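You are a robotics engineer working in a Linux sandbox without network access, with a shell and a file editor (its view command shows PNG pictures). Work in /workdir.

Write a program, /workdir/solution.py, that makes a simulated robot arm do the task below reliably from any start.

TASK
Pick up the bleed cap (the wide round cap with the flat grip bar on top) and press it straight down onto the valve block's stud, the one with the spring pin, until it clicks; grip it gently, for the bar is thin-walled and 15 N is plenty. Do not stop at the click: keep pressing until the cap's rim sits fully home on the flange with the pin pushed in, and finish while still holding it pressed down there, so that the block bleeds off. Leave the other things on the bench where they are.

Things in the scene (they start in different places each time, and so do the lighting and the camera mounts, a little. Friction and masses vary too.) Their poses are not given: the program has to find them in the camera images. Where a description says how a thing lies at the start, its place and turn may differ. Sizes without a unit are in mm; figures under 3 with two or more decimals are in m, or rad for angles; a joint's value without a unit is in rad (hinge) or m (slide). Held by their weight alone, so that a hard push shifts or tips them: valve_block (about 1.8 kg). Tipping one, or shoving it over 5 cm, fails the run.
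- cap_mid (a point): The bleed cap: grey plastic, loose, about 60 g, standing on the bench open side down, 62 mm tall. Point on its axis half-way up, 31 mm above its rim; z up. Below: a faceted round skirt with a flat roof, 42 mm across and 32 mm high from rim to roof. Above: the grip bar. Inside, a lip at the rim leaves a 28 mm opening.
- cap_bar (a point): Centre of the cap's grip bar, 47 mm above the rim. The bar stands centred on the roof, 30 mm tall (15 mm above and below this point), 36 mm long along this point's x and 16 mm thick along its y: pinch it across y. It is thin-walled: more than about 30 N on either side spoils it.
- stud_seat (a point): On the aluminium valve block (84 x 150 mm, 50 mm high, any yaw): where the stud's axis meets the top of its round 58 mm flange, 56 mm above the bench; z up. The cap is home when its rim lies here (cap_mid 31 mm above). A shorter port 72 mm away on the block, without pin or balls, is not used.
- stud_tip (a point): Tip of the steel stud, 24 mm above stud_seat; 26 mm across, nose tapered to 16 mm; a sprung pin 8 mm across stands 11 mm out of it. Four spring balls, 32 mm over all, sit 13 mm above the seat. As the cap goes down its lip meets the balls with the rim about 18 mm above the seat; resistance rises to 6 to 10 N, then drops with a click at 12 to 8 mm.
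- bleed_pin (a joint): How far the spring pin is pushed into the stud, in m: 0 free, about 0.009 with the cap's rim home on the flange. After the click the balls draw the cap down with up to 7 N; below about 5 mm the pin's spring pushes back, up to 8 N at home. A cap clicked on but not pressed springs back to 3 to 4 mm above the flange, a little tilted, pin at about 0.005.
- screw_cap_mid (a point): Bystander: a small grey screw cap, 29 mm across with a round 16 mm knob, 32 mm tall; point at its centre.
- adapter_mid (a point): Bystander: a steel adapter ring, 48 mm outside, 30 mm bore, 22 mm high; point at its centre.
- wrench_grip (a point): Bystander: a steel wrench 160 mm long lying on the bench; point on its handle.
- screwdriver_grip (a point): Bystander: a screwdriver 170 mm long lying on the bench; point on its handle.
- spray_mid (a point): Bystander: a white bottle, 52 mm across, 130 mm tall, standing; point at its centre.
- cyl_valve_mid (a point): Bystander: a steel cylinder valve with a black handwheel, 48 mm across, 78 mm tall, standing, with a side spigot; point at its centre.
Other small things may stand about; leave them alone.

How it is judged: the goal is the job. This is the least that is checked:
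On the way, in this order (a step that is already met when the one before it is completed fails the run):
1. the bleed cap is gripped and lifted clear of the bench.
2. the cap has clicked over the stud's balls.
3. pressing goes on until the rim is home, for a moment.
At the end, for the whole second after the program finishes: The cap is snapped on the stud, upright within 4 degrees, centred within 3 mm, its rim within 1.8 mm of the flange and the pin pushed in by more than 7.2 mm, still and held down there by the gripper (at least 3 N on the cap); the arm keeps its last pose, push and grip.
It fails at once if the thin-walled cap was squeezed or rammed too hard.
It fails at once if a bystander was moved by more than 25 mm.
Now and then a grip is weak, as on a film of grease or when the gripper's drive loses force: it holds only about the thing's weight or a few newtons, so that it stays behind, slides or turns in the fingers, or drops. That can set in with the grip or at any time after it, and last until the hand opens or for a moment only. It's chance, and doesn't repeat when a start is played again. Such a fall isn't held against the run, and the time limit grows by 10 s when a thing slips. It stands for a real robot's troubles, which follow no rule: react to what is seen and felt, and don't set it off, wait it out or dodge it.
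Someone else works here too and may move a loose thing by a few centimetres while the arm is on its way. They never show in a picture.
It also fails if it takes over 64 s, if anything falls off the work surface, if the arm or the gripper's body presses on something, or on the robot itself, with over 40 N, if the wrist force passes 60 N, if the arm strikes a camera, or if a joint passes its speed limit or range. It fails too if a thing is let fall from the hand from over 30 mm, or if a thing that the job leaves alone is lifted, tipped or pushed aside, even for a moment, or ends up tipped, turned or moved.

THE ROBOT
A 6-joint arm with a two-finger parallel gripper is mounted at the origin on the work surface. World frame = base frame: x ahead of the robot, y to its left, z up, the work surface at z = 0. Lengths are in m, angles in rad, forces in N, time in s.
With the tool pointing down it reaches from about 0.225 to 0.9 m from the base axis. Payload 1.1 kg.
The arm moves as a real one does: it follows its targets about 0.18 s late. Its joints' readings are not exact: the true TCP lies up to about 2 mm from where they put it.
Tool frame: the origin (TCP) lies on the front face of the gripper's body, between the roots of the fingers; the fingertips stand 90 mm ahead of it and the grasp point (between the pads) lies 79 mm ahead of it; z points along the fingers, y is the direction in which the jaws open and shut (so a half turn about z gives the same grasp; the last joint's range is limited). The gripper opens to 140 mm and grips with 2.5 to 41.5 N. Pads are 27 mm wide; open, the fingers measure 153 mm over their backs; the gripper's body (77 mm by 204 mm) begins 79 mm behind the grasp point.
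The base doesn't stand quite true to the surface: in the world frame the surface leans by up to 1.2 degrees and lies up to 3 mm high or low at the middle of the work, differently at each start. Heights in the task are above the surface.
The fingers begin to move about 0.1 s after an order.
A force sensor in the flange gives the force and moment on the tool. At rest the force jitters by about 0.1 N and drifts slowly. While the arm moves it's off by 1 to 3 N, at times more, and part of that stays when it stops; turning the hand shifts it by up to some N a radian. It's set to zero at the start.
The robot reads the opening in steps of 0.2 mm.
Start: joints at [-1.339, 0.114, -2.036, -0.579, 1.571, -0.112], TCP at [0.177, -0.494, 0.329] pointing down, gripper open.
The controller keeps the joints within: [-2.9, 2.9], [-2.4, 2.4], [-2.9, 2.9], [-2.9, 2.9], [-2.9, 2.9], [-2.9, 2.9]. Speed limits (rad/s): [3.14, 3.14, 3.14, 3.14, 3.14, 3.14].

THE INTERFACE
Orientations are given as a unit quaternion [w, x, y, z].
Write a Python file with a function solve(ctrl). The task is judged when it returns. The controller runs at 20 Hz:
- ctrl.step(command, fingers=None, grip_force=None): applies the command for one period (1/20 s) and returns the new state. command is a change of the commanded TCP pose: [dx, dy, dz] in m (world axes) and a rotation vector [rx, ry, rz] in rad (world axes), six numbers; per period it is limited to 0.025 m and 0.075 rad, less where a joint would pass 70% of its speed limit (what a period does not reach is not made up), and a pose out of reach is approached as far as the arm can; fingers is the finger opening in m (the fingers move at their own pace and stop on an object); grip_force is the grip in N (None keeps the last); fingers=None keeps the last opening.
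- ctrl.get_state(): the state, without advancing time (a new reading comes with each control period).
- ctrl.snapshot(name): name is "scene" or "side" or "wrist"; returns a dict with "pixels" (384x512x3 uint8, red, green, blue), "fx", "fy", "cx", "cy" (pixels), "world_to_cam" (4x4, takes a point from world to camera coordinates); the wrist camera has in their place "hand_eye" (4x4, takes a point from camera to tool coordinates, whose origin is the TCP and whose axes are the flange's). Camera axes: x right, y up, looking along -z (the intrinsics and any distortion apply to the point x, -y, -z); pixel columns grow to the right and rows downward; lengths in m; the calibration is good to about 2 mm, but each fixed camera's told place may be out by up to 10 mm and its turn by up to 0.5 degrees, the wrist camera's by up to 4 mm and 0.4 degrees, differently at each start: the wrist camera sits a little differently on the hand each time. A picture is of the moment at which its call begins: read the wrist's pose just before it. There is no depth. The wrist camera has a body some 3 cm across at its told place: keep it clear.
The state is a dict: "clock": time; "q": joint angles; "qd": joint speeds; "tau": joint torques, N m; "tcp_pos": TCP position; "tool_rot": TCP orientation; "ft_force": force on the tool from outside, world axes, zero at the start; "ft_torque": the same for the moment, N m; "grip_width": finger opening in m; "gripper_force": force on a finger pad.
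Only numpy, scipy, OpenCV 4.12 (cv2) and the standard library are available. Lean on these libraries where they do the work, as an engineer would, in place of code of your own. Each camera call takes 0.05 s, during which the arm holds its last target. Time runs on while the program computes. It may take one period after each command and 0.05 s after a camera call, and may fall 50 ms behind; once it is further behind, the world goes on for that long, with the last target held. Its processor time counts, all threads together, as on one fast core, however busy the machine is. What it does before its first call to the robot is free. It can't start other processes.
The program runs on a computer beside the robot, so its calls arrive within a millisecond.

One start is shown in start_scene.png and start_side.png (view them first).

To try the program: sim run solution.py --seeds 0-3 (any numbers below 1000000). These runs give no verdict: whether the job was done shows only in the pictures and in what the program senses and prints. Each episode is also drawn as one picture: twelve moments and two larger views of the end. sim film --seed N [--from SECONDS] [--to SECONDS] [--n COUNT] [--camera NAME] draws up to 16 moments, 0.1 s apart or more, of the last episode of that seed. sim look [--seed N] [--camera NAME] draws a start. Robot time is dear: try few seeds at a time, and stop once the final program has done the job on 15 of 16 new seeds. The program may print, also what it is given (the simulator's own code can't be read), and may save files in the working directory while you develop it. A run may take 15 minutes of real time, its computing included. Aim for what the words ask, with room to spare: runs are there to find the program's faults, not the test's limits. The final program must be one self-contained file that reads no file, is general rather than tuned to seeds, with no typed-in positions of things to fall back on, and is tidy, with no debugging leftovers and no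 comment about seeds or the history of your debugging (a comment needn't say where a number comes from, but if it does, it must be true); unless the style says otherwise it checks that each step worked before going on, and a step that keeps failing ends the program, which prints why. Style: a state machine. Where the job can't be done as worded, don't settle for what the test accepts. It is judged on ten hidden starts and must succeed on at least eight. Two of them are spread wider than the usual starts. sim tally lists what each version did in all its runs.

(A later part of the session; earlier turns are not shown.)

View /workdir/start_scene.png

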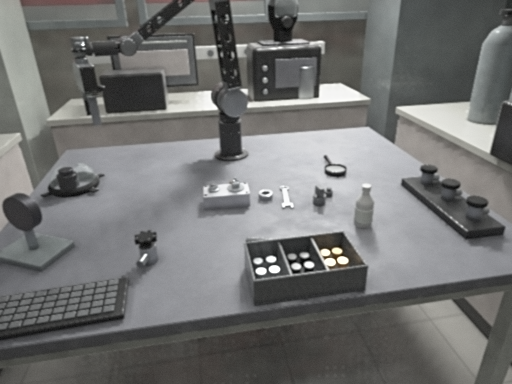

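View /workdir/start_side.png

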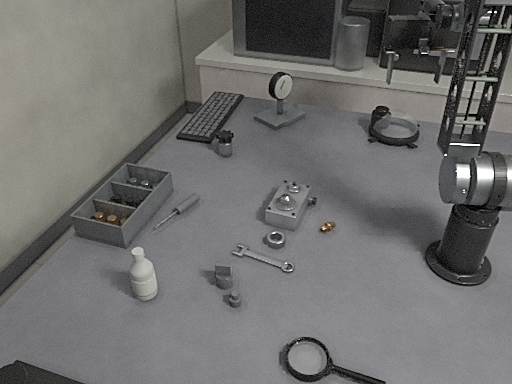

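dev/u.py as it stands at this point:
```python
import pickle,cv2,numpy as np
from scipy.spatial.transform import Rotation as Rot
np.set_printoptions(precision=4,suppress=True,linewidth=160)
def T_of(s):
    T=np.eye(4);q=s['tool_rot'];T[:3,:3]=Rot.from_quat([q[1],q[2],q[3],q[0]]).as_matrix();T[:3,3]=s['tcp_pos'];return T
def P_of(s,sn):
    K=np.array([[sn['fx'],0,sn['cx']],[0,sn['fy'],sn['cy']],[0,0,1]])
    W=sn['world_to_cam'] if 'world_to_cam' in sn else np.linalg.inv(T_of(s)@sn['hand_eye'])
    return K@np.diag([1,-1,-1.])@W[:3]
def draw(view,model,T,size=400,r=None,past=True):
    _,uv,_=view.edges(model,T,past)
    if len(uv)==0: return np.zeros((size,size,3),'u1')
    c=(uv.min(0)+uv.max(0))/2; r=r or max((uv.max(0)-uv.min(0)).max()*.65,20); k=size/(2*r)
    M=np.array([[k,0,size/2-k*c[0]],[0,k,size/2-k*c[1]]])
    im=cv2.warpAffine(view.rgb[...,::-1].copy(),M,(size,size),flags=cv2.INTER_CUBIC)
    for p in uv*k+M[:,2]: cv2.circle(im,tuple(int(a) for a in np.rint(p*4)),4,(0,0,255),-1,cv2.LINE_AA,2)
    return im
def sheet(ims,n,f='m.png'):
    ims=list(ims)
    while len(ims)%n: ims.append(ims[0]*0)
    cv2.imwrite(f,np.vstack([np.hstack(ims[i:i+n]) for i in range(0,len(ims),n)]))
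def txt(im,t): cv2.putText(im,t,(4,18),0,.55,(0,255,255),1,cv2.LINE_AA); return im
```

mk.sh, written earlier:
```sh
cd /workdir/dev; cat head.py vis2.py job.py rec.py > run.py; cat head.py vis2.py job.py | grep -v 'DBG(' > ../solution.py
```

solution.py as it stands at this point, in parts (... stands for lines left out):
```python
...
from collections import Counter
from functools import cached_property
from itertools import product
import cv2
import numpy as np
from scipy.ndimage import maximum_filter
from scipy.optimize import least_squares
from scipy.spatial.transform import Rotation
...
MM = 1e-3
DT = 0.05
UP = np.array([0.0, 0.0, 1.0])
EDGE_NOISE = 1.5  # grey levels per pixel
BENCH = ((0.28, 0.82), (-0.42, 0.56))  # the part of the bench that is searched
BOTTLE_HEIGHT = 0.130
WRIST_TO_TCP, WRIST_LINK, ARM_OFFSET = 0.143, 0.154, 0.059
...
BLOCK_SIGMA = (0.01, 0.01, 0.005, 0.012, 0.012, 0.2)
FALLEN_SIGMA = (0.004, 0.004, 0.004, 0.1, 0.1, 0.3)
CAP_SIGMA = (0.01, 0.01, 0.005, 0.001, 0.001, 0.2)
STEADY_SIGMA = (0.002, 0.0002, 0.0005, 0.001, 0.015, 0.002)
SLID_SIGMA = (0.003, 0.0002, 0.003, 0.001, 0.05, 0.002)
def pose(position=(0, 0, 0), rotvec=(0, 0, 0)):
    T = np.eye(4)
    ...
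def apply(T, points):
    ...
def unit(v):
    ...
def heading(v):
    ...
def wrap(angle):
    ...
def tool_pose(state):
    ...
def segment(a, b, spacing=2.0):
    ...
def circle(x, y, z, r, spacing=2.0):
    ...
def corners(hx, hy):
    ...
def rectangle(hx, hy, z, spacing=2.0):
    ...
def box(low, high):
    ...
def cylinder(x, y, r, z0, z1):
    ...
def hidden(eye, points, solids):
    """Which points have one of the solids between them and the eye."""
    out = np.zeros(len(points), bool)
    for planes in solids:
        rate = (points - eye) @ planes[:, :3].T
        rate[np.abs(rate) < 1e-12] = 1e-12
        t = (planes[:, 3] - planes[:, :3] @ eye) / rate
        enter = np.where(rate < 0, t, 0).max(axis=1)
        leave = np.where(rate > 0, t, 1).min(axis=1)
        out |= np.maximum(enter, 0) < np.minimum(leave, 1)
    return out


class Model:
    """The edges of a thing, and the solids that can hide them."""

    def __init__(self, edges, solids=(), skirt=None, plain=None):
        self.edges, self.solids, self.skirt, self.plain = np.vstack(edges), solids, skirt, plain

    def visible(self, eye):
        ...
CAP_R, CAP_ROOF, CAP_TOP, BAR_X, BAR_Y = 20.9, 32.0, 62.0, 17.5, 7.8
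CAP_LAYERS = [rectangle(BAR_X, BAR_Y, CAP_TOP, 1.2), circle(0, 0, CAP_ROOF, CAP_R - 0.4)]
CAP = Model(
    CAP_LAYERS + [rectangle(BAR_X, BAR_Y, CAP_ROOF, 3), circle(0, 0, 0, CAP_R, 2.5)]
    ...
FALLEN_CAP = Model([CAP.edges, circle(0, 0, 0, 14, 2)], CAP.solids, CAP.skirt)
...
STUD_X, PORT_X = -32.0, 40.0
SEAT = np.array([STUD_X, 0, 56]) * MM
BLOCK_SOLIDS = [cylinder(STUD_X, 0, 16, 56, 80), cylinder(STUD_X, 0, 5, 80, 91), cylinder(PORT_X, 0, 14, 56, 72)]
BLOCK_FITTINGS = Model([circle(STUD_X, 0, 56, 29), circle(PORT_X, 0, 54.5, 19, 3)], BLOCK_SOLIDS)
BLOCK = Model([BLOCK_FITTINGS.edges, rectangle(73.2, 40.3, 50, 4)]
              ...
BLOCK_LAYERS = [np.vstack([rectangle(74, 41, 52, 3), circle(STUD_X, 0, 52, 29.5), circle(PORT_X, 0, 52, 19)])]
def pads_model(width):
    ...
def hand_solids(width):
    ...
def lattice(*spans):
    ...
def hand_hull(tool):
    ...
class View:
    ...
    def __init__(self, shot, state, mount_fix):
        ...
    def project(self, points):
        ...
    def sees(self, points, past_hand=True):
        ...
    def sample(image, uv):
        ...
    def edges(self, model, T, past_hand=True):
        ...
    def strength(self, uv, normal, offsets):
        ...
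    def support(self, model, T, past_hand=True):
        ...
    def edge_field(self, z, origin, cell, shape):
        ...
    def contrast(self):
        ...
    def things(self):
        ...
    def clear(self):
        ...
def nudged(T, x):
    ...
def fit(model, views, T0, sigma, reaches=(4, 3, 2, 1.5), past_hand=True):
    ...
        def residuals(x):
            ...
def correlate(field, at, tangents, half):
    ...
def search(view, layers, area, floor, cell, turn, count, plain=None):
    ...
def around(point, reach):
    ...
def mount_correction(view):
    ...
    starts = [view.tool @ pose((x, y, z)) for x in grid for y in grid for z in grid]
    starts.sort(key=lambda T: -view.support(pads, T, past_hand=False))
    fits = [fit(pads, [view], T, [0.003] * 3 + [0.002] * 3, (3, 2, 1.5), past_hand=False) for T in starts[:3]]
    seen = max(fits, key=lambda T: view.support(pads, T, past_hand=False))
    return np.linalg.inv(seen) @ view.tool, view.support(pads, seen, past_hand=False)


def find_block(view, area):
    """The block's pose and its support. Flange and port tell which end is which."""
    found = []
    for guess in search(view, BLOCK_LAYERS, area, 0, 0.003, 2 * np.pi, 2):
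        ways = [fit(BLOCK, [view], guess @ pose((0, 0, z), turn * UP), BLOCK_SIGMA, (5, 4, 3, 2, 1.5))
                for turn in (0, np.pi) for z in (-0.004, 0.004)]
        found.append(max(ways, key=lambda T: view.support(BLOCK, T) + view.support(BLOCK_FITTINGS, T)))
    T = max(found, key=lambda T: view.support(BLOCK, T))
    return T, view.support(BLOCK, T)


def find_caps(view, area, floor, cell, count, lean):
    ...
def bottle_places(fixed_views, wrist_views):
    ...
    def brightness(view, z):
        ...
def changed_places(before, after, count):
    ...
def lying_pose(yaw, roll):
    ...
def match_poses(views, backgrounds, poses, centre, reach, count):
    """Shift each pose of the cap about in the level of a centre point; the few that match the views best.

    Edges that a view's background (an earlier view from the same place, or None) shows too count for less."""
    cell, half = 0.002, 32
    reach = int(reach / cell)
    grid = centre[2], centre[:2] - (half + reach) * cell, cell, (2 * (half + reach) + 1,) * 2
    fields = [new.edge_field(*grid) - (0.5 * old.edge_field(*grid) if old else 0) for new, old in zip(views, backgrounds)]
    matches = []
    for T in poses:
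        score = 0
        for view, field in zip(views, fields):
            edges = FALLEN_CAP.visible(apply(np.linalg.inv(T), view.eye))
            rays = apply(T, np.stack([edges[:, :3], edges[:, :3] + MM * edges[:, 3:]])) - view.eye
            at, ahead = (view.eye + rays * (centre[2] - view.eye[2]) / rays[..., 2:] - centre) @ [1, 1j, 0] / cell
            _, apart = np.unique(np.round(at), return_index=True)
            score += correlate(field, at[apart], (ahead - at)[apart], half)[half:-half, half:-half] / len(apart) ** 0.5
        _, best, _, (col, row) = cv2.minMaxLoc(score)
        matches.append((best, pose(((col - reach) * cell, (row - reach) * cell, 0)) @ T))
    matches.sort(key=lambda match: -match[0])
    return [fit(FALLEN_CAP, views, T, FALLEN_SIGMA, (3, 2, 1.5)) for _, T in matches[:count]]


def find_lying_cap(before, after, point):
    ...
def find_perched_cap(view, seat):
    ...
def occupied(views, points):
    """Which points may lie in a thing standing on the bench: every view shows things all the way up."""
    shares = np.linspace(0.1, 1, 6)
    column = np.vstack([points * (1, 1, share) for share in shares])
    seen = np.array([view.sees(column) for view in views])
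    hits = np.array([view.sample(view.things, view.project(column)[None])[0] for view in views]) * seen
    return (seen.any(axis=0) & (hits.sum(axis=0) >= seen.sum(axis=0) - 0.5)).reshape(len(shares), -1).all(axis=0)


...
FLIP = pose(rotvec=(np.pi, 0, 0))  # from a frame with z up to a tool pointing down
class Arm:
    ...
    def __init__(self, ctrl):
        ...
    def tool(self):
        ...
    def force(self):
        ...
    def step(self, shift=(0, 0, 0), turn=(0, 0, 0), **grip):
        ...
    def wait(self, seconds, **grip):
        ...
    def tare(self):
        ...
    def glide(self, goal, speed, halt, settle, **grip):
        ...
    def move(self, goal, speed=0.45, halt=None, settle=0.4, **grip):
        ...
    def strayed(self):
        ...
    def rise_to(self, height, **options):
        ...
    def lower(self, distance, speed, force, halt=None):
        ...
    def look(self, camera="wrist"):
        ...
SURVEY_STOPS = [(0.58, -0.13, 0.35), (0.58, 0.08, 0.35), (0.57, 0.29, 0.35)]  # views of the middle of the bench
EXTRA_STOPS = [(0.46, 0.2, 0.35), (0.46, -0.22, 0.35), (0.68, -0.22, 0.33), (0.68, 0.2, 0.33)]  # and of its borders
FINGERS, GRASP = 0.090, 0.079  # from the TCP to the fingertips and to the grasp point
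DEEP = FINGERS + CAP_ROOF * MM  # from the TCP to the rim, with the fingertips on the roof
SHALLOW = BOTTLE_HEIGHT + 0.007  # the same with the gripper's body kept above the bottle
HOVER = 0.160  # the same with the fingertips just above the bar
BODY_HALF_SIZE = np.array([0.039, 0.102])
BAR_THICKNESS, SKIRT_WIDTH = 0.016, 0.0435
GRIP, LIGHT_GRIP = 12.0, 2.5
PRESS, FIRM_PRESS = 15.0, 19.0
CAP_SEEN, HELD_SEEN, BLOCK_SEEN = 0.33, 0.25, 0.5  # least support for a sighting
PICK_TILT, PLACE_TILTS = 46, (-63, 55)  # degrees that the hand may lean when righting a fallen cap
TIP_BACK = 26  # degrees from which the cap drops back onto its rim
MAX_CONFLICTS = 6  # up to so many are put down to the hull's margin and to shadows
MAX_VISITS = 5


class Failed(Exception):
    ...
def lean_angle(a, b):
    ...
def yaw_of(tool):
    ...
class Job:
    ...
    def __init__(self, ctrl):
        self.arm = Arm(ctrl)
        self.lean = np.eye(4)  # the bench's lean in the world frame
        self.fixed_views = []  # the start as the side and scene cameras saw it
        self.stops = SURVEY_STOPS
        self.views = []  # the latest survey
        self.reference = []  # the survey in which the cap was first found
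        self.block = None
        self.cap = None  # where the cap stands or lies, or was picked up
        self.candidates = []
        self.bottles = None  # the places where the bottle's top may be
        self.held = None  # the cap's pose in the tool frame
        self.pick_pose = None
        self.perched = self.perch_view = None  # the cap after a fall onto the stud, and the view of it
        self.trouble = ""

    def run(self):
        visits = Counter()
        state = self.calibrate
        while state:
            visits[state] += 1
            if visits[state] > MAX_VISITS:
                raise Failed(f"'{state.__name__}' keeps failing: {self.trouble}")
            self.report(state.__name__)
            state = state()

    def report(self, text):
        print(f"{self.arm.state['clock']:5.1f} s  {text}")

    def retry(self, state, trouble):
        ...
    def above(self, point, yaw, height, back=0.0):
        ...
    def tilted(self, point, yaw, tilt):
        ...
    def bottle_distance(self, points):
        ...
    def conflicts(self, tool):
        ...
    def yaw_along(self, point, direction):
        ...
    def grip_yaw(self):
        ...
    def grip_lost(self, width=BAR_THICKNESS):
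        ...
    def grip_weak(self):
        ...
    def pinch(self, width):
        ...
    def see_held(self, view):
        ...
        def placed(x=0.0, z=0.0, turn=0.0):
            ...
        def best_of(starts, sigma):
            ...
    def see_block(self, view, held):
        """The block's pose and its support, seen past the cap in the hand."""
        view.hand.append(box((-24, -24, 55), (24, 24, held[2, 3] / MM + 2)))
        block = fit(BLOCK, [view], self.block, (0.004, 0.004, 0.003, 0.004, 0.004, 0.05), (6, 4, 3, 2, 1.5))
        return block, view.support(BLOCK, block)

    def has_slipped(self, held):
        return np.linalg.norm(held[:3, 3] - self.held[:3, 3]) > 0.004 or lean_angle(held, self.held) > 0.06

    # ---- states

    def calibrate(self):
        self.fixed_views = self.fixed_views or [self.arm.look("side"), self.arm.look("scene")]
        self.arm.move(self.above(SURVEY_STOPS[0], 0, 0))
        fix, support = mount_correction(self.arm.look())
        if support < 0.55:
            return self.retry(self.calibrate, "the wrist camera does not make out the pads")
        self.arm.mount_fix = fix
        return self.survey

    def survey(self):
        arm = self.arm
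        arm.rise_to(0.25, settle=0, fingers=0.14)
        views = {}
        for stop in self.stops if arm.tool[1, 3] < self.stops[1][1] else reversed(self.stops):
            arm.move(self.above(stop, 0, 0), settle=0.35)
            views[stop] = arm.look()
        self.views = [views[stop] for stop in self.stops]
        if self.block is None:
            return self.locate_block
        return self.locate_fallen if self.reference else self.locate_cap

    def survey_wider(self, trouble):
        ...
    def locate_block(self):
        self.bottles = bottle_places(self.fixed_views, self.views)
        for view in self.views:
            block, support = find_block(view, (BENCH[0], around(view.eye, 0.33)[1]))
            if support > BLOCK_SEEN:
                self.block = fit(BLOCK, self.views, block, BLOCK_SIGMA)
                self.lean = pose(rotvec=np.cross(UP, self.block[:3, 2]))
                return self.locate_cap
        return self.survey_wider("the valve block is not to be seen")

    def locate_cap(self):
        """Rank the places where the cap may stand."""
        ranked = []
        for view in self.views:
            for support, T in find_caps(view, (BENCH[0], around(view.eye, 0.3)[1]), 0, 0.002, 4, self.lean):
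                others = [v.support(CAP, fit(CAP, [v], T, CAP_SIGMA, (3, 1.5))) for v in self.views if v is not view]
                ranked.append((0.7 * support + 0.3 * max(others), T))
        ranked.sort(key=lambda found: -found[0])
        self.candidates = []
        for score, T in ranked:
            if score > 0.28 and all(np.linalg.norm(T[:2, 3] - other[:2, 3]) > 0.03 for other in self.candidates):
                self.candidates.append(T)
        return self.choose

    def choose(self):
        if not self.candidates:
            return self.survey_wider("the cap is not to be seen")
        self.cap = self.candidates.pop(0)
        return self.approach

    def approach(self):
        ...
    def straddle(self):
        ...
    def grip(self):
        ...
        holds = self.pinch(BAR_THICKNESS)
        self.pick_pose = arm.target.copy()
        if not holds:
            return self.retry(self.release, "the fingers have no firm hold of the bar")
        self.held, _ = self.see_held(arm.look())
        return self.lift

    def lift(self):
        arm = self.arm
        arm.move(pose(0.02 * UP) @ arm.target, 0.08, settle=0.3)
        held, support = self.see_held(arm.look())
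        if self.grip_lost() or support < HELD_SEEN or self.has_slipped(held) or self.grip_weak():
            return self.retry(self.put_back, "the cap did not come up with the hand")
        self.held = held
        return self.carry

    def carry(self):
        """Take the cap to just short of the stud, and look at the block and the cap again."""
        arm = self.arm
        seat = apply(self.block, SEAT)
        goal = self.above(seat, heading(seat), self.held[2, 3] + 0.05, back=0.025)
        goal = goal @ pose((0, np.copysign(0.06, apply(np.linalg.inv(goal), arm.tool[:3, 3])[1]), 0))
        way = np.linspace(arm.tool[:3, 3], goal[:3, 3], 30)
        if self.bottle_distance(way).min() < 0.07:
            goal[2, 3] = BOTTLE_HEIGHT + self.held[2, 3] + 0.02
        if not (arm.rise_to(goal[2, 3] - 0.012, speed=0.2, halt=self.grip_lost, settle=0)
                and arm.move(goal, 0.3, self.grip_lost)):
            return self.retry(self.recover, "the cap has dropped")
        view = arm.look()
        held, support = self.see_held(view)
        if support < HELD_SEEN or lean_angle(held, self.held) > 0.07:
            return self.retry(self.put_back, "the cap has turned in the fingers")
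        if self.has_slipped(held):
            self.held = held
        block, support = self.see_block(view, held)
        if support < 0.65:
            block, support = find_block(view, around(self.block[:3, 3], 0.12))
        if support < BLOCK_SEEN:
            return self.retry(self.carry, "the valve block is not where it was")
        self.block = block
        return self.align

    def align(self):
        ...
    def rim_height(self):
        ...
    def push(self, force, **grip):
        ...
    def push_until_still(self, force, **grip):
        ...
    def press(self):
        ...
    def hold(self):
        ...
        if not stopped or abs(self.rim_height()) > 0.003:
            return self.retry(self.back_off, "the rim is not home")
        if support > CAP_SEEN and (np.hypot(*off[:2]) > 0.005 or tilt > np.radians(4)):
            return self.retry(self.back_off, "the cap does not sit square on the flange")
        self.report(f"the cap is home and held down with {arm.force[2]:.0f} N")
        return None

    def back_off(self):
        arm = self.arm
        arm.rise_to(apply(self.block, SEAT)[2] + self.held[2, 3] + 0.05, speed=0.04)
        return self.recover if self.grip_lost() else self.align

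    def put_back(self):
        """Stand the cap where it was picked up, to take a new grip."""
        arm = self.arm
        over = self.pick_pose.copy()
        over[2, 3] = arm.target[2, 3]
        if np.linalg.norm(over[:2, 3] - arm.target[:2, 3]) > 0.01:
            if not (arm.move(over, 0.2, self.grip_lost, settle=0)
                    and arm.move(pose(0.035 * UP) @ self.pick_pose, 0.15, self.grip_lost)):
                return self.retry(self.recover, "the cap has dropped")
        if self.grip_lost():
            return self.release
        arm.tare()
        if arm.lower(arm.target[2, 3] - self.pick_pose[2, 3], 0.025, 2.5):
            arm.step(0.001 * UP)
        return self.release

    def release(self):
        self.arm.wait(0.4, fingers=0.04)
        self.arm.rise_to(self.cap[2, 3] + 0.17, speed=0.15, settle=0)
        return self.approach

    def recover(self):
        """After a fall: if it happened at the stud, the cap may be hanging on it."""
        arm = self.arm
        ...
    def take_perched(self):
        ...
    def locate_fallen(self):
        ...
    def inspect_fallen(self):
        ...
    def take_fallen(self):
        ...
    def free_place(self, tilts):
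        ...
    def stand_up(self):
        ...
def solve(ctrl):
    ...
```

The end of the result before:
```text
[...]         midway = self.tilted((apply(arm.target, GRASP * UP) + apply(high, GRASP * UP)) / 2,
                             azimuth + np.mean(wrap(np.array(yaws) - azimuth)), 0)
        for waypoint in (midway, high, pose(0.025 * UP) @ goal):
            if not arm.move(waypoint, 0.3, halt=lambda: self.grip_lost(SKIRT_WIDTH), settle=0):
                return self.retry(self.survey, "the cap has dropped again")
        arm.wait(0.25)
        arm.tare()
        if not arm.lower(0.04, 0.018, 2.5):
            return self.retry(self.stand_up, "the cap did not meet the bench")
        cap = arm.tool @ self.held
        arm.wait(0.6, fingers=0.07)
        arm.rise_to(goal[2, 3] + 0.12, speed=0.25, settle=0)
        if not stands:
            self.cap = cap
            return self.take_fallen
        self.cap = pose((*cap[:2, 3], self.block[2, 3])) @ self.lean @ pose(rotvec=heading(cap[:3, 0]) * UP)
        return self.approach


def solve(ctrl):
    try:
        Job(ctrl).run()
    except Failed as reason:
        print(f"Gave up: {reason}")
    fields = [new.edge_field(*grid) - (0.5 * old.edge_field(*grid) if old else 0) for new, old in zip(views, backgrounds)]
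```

```bash
cd /workdir/dev; python3 - <<'E'
s=open('vis2.py').read()
s=s.replace('''    """The edges of a thing, and the solids that can hide them."""''','''    """The edges of a thing and the solids that can hide them.

    skirt (radius, height) adds a cylinder's outline; plain are points on a face that shows no edges."""''')
s=s.replace("    return (seen.any(axis=0) & (hits.sum(axis=0) >= seen.sum(axis=0) - 0.5)).reshape(len(shares), -1).all(axis=0)","    filled = seen.any(axis=0) & (hits | ~seen).all(axis=0)\n    return filled.reshape(len(shares), -1).all(axis=0)")
s=s.replace("view.project(column)[None])[0] for view in views]) * seen","view.project(column)[None])[0] > 0.5 for view in views])")
s=s.replace("    fields = [new.edge_field(*grid) - (0.5 * old.edge_field(*grid) if old else 0) for new, old","    fields = [new.edge_field(*grid) - (0.5 * old.edge_field(*grid) if old else 0)\n              for new, old")
s=s.replace('''"""The block's pose and its support. Flange and port tell which end is which."""''','''"""The block's pose and its support."""''')
s=s.replace('''        found.append(max(ways, key=lambda T: view.support(BLOCK, T) + view.support(BLOCK_FITTINGS, T)))
    T = max(found, key=lambda T: view.support(BLOCK, T))
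    return T, view.support(BLOCK, T)''','''        found += ways
    T = max(found, key=lambda T: block_support(view, T))
    return T, block_support(view, T)''').replace("        ways = [fit(BLOCK","        found += [fit(BLOCK").replace("\n                for turn in (0, np.pi)","\n                  for turn in (0, np.pi)").replace("        found += ways\n","")
s=s.replace("def find_block(",'''def block_support(view, T):
    """Support for the block, with extra weight on flange and port, which alone tell its ends apart."""
    return (view.support(BLOCK, T) + view.support(BLOCK_FITTINGS, T)) / 2


def find_block(''')
open('vis2.py','w').write(s)
s=open('job.py').read()
a=s.index("        for view in self.views:\n            block, support = find_block");b=s.index("    def locate_cap")
s=s[:a]+'''        best, block = 0, None
        for view in self.views:
            T, support = find_block(view, (BENCH[0], around(view.eye, 0.33)[1]))
            DBG('block',T[:3,3],T[:3,2],support)
            if support > best:
                best, block = support, T
            if best > BLOCK_SURE:
                break
        if best < BLOCK_SEEN:
            return self.survey_wider("the valve block is not to be seen")
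        self.block = fit(BLOCK, self.views, block, BLOCK_SIGMA)
        self.lean = pose(rotvec=np.cross(UP, self.block[:3, 2]))
        return self.locate_cap

'''+s[b:]
s=s.replace("return block, view.support(BLOCK, block)","return block, block_support(view, block)").replace("if support < 0.65:\n            block","if support < BLOCK_SURE:\n            block")
s=s.replace("0.33, 0.25, 0.5  # least support for a sighting\n","0.33, 0.25, 0.47  # least support for a sighting\nBLOCK_SURE = 0.58\n")
s=s.replace('''        if not self.candidates:
            return self.survey_wider("the cap is not to be seen")
''','''        if not self.candidates:
            return self.survey_wider("the cap is not to be seen") if self.visits["survey"] > 1 else self.survey
''').replace('''        return self.choose

    def choose''','''        return self.choose if self.candidates else self.survey_wider("the cap is not to be seen")

    def choose''')
s=s.replace('''        visits = Counter()
        state = self.calibrate
        while state:
            visits[state] += 1
            if visits[state] > MAX_VISITS:
                raise Failed(f"'{state.__name__}' keeps failing: {self.trouble}")
            self.report(state.__name__)
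''','''        state = self.calibrate
        while state:
            name = state.__name__
            self.visits[name] += 1
            if self.visits[name] > MAX_VISITS:
                raise Failed(f"'{name}' keeps failing: {self.trouble}")
            self.report(name)
''').replace('''        self.trouble = ""

    def run''','''        self.visits = Counter()
        self.trouble = ""

    def run''').replace("self.arm.state['clock']","self.arm.ctrl.get_state()['clock']")
s=s.replace('''        over = self.pick_pose.copy()
        over[2, 3] = arm.target[2, 3]
        if np.linalg.norm(over[:2, 3] - arm.target[:2, 3]) > 0.01:
            if not (arm.move(over, 0.2, self.grip_lost, settle=0)
''','''        if np.linalg.norm(self.pick_pose[:2, 3] - arm.target[:2, 3]) > 0.01:
            over = self.pick_pose.copy()
            over[2, 3] = arm.target[2, 3] + 0.025
            if not (arm.rise_to(over[2, 3], halt=self.grip_lost, settle=0)
                    and arm.move(over, 0.25, self.grip_lost, settle=0)
''')
s=s.replace('''    def back_off(self):
''','''    def back_off(self):
        """Lift the cap off the stud for another try."""
''').replace('''    def release(self):
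''','''    def release(self):
        """Let go of the standing cap and draw back above it."""
''').replace('''    def calibrate(self):
''','''    def calibrate(self):
        """Go out over the bench and correct the wrist camera's mounting."""
''').replace('''    def survey(self):
''','''    def survey(self):
        """Take pictures of the bench from above."""
''').replace('''    def lift(self):
''','''    def lift(self):
        """Lift a little and see that the cap came along."""
''')
open('job.py','w').write(s)
E
sh mk.sh; awk 'length>120' ../solution.py; python3 - <<'E'
from u import *; from run import *; import glob
for f in sorted(glob.glob('log/*.pkl'))[2:]:
    D,L=pickle.load(open(f,'rb'));k=D[1][0]=='scene';F,_=mount_correction(View(D[1+k][2],D[1+k][1],np.eye(4)))
    v=View(D[2+k][2],D[2+k][1],F);B,s=find_block(v,(BENCH[0],around(v.eye,.33)[1]));fl=pose(rotvec=np.pi*UP)
    o=[s,block_support(v,fit(BLOCK,[v],B@fl,BLOCK_SIGMA))]
    for d in [d for d in D if d[1]['grip_width']<.02 and d[1]['tcp_pos'][2]>.2][:2]:
        v=View(d[2],d[1],F);j=Job.__new__(Job);h=pose(DEEP*UP)@FLIP;j.block=B;b,s=j.see_block(v,h);j.block=b@fl;o+=[s,j.see_block(v,h)[1]]
    print(np.round(o,2))
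E
```

```text
[0.79 0.43 0.66 0.36 0.69 0.32]
[0.72 0.41 0.7  0.33 0.84 0.4 ]
[0.65 0.52 0.68 0.37 0.68 0.45]
[0.63 0.42 0.67 0.38 0.69 0.41]
[0.69 0.51 0.7  0.39 0.81 0.38]
[0.68 0.43 0.67 0.36 0.71 0.37]
[0.62 0.47 0.69 0.34 0.73 0.42]
[0.68 0.41 0.7  0.28 0.79 0.34]
[0.66 0.41 0.73 0.31 0.69 0.33]
[0.72 0.44 0.67 0.4  0.71 0.49]
[0.56 0.46 0.64 0.36 0.64 0.42]
[0.72 0.41 0.7  0.3  0.69 0.29]
[0.76 0.42]
[0.69 0.4 ]
[0.74 0.42]
[0.64 0.5 ]
[0.63 0.41]
[0.7  0.49]
[0.7  0.47]
[0.75 0.49]
[0.65 0.49]
[0.73 0.4 ]
[0.72 0.42]
[0.65 0.49 0.74 0.36]
[0.7  0.46 0.7  0.32 0.8  0.37]
[0.76 0.49 0.72 0.36 0.77 0.38]
[0.59 0.46]
[0.73 0.48 0.7  0.41 0.82 0.38]
[0.6  0.46]
[0.67 0.42]
[0.86 0.4 ]
[0.65 0.37 0.64 0.42 0.76 0.36]
[0.64 0.41 0.73 0.46 0.73 0.34]
[0.69 0.37 0.71 0.37 0.77 0.37]
[0.67 0.49 0.7  0.45 0.76 0.58]
[0.69 0.37 0.69 0.35 0.78 0.36]
[0.66 0.48 0.63 0.45 0.76 0.51]
[0.63 0.36 0.66 0.38 0.7  0.44]
[0.68 0.48 0.59 0.33 0.73 0.45]
```

```bash
cd /workdir; grep -n "DBG\|seed" solution.py; python3 -m pyflakes solution.py 2>&1 | head; sim run solution.py --seeds 1000-1007 > dev/f1.txt; grep -v -E ' s  (calibrate|survey|locate_block|locate_cap|choose|approach|straddle|grip|lift|carry|align|press|hold)$|printed' dev/f1.txt
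```

```text
seed 1000: ran (28.52 s, 3.12 s of it while the program computed)
  peaks (forces smoothed over 0.04 s; joint_speed as a share of its limit): {'wrist_N': 14.11, 'joint_speed': 0.45}; upsets: ['cap was moved 30 mm at 4.7 s']
     27.2 s  the cap is home and held down with 14 N
seed 1001: ran (29.16 s, 3.06 s of it while the program computed)
  peaks (forces smoothed over 0.04 s; joint_speed as a share of its limit): {'wrist_N': 15.56, 'joint_speed': 0.41}; upsets: ['cap was moved 31 mm at 9.0 s']
     27.9 s  the cap is home and held down with 15 N
seed 1002: ran (27.57 s, 3.02 s of it while the program computed)
  peaks (forces smoothed over 0.04 s; joint_speed as a share of its limit): {'wrist_N': 15.25, 'joint_speed': 0.42}
     26.3 s  the cap is home and held down with 15 N
seed 1003: ran (31.46 s, 3.16 s of it while the program computed)
  peaks (forces smoothed over 0.04 s; joint_speed as a share of its limit): {'wrist_N': 13.95, 'joint_speed': 0.43}; upsets: ['cap was moved 34 mm at 5.1 s']
     30.2 s  the cap is home and held down with 14 N
seed 1004: ran (29.62 s, 4.27 s of it while the program computed)
  peaks (forces smoothed over 0.04 s; joint_speed as a share of its limit): {'wrist_N': 13.68, 'joint_speed': 0.51}; upsets: ['cap was moved 32 mm at 10.0 s']
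     28.3 s  the cap is home and held down with 15 N
seed 1005: ran (27.82 s, 3.08 s of it while the program computed)
  peaks (forces smoothed over 0.04 s; joint_speed as a share of its limit): {'wrist_N': 12.8, 'joint_speed': 0.45}
     26.5 s  the cap is home and held down with 14 N
seed 1006: ran (27.82 s, 3.12 s of it while the program computed)
  peaks (forces smoothed over 0.04 s; joint_speed as a share of its limit): {'wrist_N': 15.02, 'joint_speed': 0.28}; upsets: ['cap was moved 27 mm at 9.0 s']
     26.5 s  the cap is home and held down with 15 N
seed 1007: ran (28.71 s, 3.56 s of it while the program computed)
  peaks (forces smoothed over 0.04 s; joint_speed as a share of its limit): {'wrist_N': 14.54, 'joint_speed': 0.46}; upsets: ['cap was moved 19 mm at 8.8 s']
     27.4 s  the cap is home and held down with 14 N
seed 1000 drawn, picture: /workdir/pics/film_53_1000.png
seed 1001 drawn, picture: /workdir/pics/film_53_1001.png
seed 1002 drawn, picture: /workdir/pics/film_53_1002.png
seed 1003 drawn, picture: /workdir/pics/film_53_1003.png
seed 1004 drawn, picture: /workdir/pics/film_53_1004.png
seed 1005 drawn, picture: /workdir/pics/film_53_1005.png
seed 1006 drawn, picture: /workdir/pics/film_53_1006.png
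seed 1007 drawn, picture: /workdir/pics/film_53_1007.png
8 run
```

```bash
cd /workdir; sim run solution.py --seeds 1008-1015 > dev/f2.txt; grep -v -E ' s  (calibrate|survey|locate_block|locate_cap|choose|approach|straddle|grip|lift|carry|align|press|hold)$|printed|drawn' dev/f2.txt; sim tally | tail -3; python3 -c "
import cv2,glob,numpy as np
F=[sorted(glob.glob(f'pics/film_*_{s}.png'))[-1] for s in range(1000,1016)]
I=[cv2.imread(f) for f in F]
W=[cv2.resize(i[675+110:675+390,165:445],(480,480),interpolation=cv2.INTER_CUBIC) for i in I]
S=[i[675+60:675+450,640:1120] for i in I]
cv2.imwrite('m.png',np.vstack([np.hstack(W[k:k+4]) for k in range(0,16,4)]))
cv2.imwrite('m2.png',np.vstack([np.hstack(S[k:k+4]) for k in range(0,16,4)]))"
```

View /workdir/m.png

View /workdir/m2.png

```text
seed 1008: ran (38.79 s, 5.64 s of it while the program computed)
  peaks (forces smoothed over 0.04 s; joint_speed as a share of its limit): {'wrist_N': 15.38, 'joint_speed': 0.55}; upsets: ['cap was moved 19 mm at 9.1 s']
     11.8 s    the cap is not where it was expected
     37.5 s  the cap is home and held down with 15 N
seed 1009: ran (27.72 s, 3.23 s of it while the program computed)
  peaks (forces smoothed over 0.04 s; joint_speed as a share of its limit): {'wrist_N': 14.25, 'joint_speed': 0.52}; upsets: ['cap was moved 32 mm at 9.1 s']
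     26.4 s  the cap is home and held down with 14 N
seed 1010: ran (27.29 s, 3.29 s of it while the program computed)
  peaks (forces smoothed over 0.04 s; joint_speed as a share of its limit): {'wrist_N': 15.3, 'joint_speed': 0.28}
     26.0 s  the cap is home and held down with 15 N
seed 1011: ran (27.49 s, 3.24 s of it while the program computed)
  peaks (forces smoothed over 0.04 s; joint_speed as a share of its limit): {'wrist_N': 14.94, 'joint_speed': 0.28}; upsets: ['cap was moved 32 mm at 9.2 s']
     26.2 s  the cap is home and held down with 14 N
seed 1012: ran (30.62 s, 3.17 s of it while the program computed)
  peaks (forces smoothed over 0.04 s; joint_speed as a share of its limit): {'wrist_N': 14.9, 'joint_speed': 0.57}
     29.3 s  the cap is home and held down with 14 N
seed 1013: ran (30.12 s, 3.27 s of it while the program computed)
  peaks (forces smoothed over 0.04 s; joint_speed as a share of its limit): {'wrist_N': 14.17, 'joint_speed': 0.51}; upsets: ['cap was moved 30 mm at 9.4 s']
     28.8 s  the cap is home and held down with 14 N
seed 1014: ran (28.32 s, 3.12 s of it while the program computed)
  peaks (forces smoothed over 0.04 s; joint_speed as a share of its limit): {'wrist_N': 14.76, 'joint_speed': 0.46}
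     27.0 s  the cap is home and held down with 14 N
seed 1015: ran (27.73 s, 3.13 s of it while the program computed)
  peaks (forces smoothed over 0.04 s; joint_speed as a share of its limit): {'wrist_N': 13.97, 'joint_speed': 0.36}; upsets: ['cap was moved 29 mm at 8.8 s']
     26.4 s  the cap is home and held down with 14 N
8 run
version 13, dev/run4.py: 1 runs, on seeds 29; peak wrist force 15 N, highest fall 0 mm, largest shift of a thing to be left alone 0 mm
version 14, dev/run5.py: 1 runs, on seeds 2; peak wrist force 14 N, highest fall 18 mm, largest shift of a thing to be left alone 0 mm
version 15, solution.py as it stands: 16 runs, on seeds 1000-1015; peak wrist force 16 N, highest fall 0 mm, largest shift of a thing to be left alone 0 mm
```

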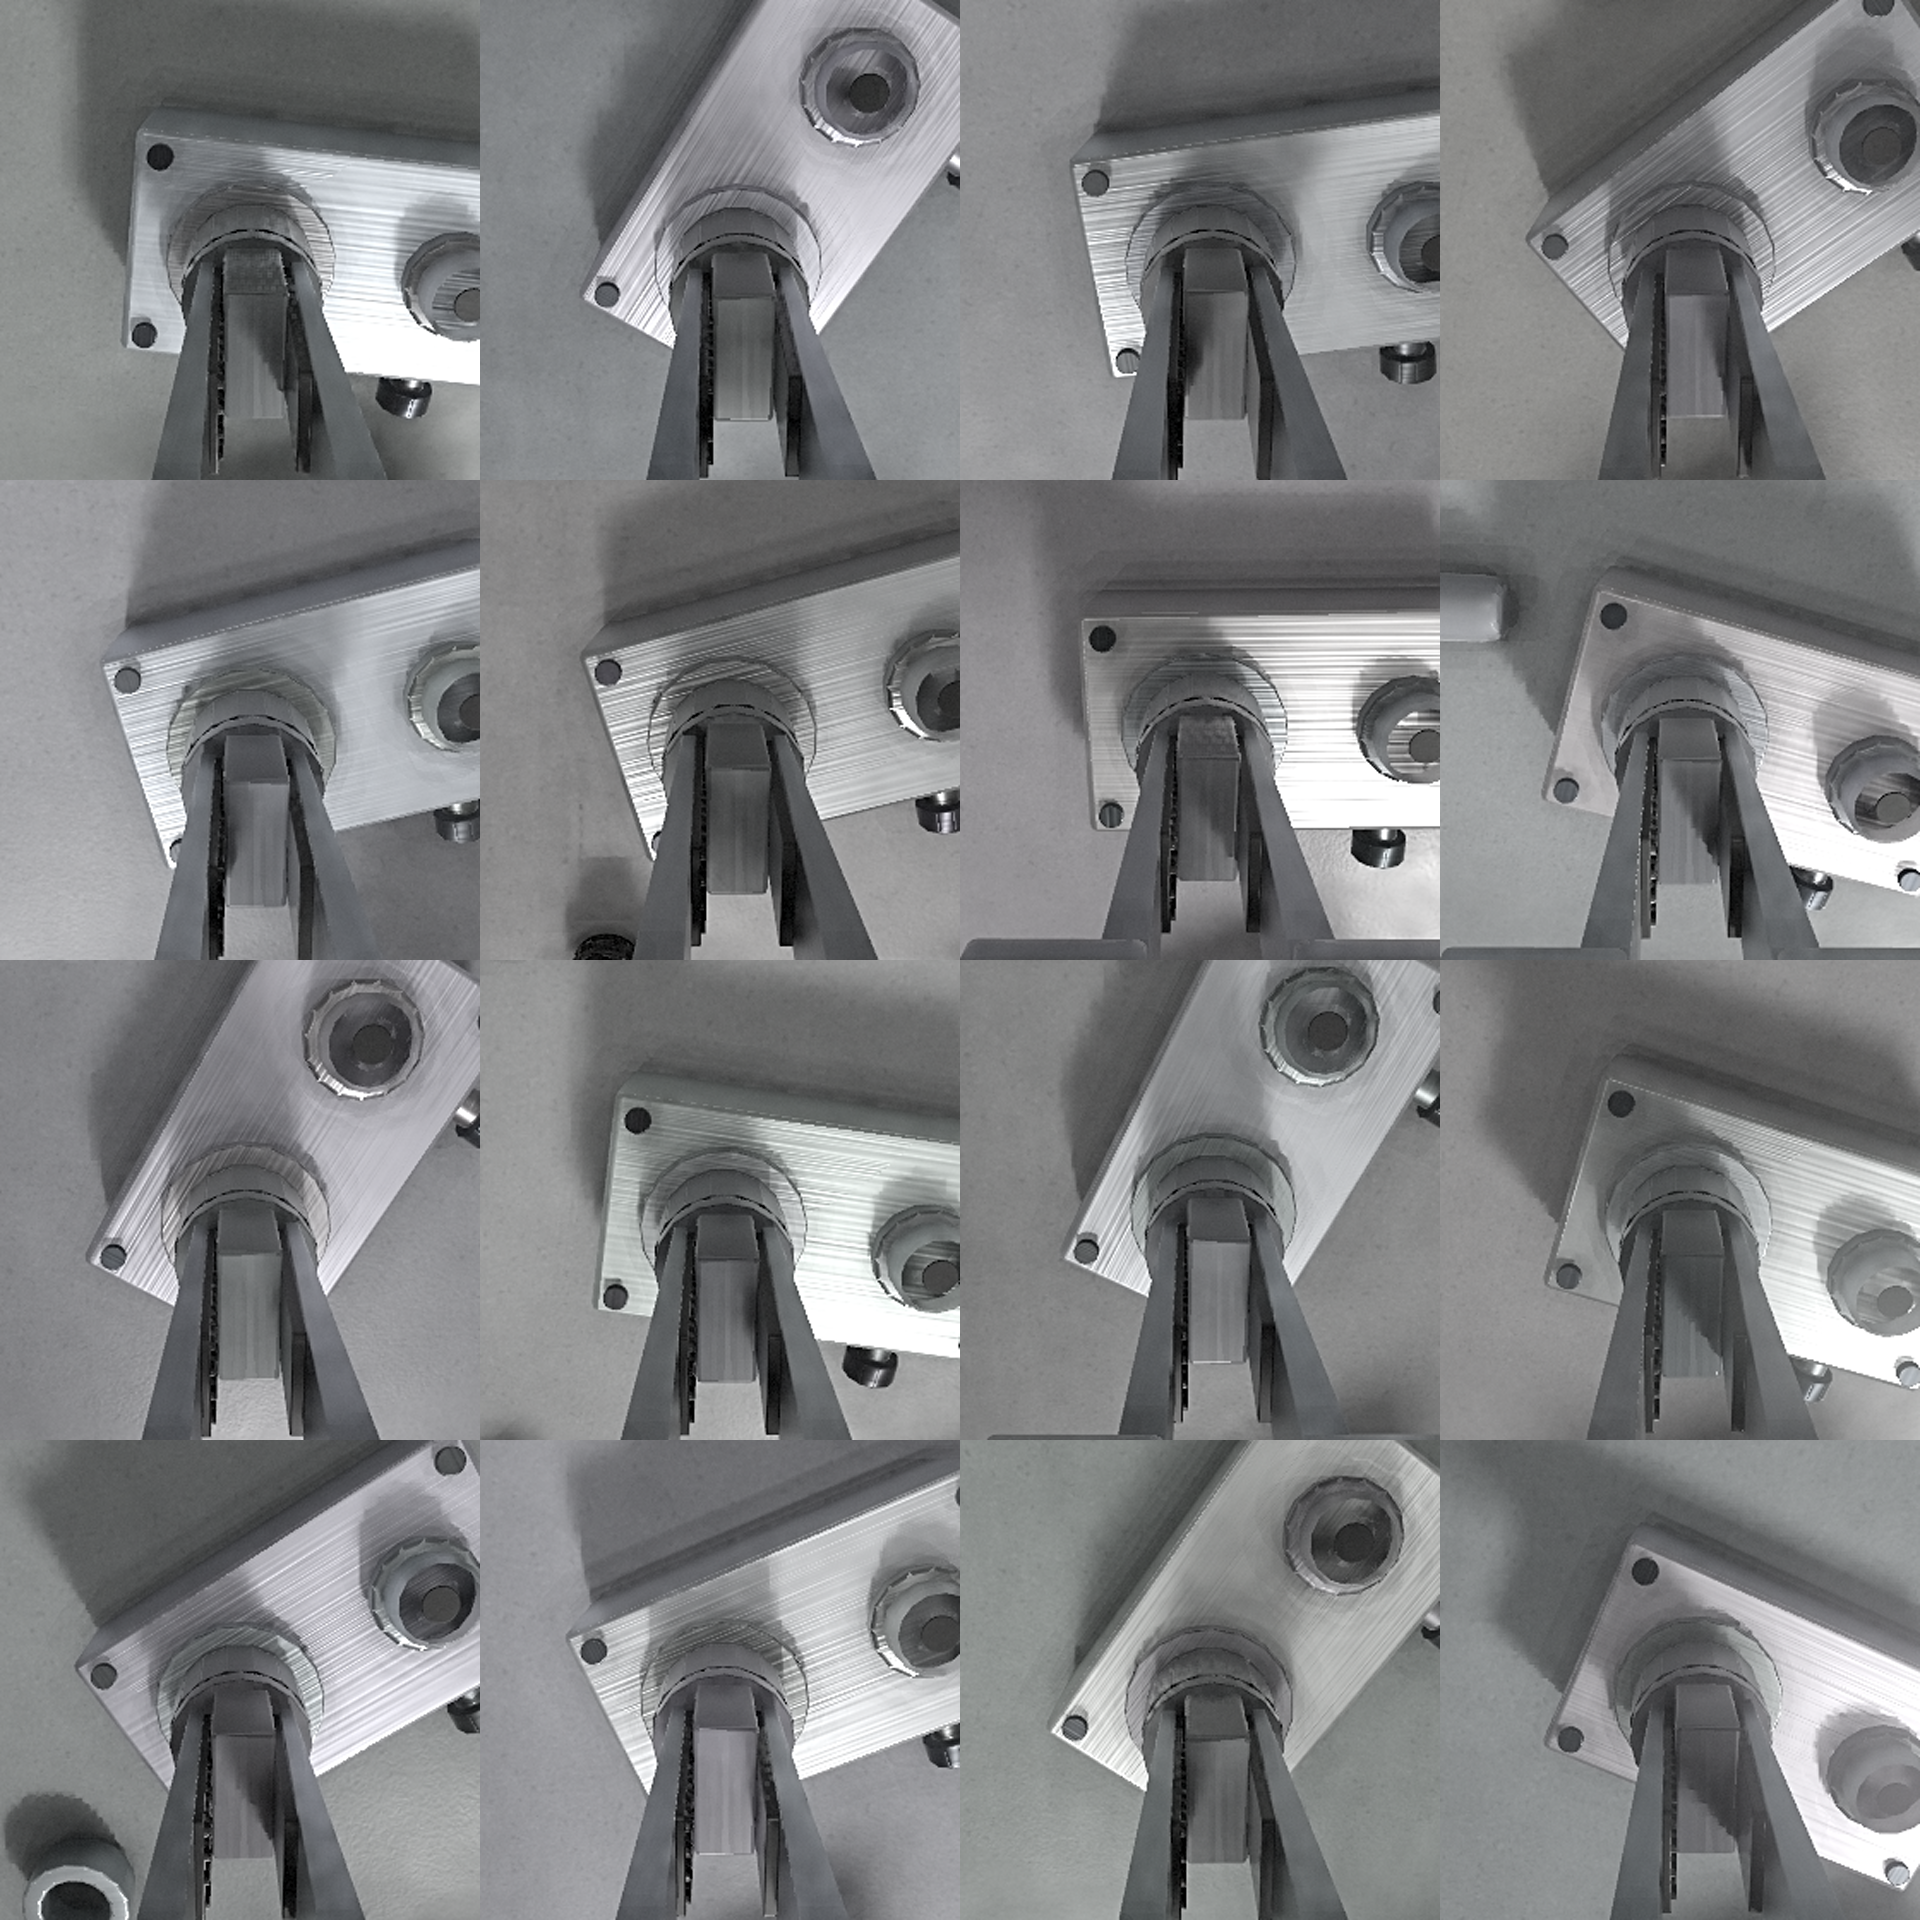

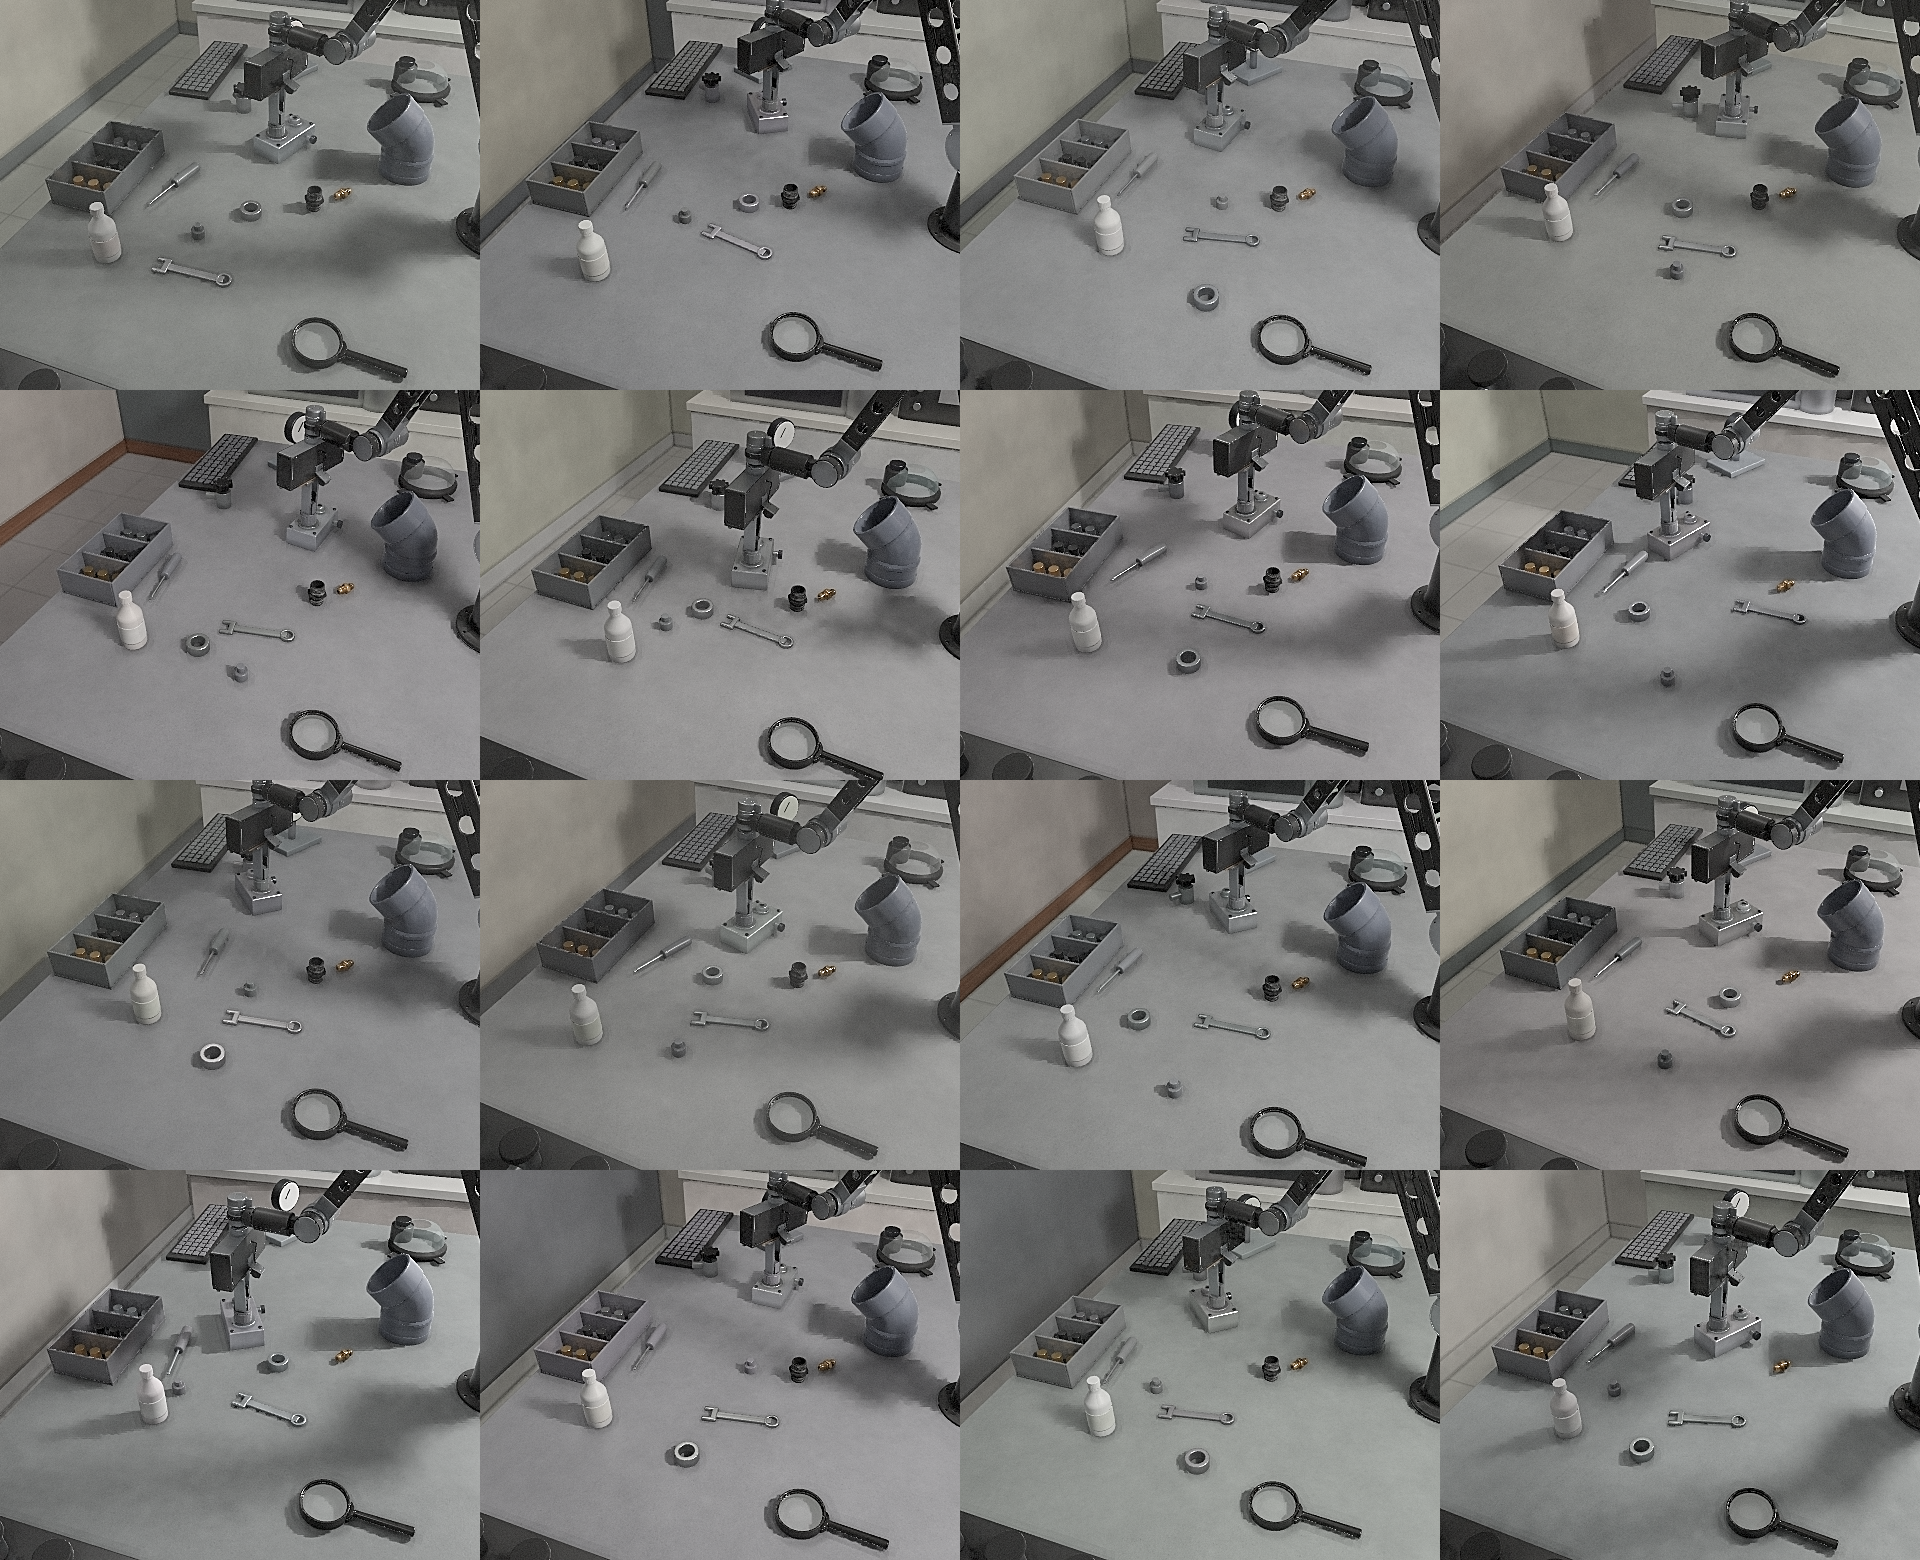

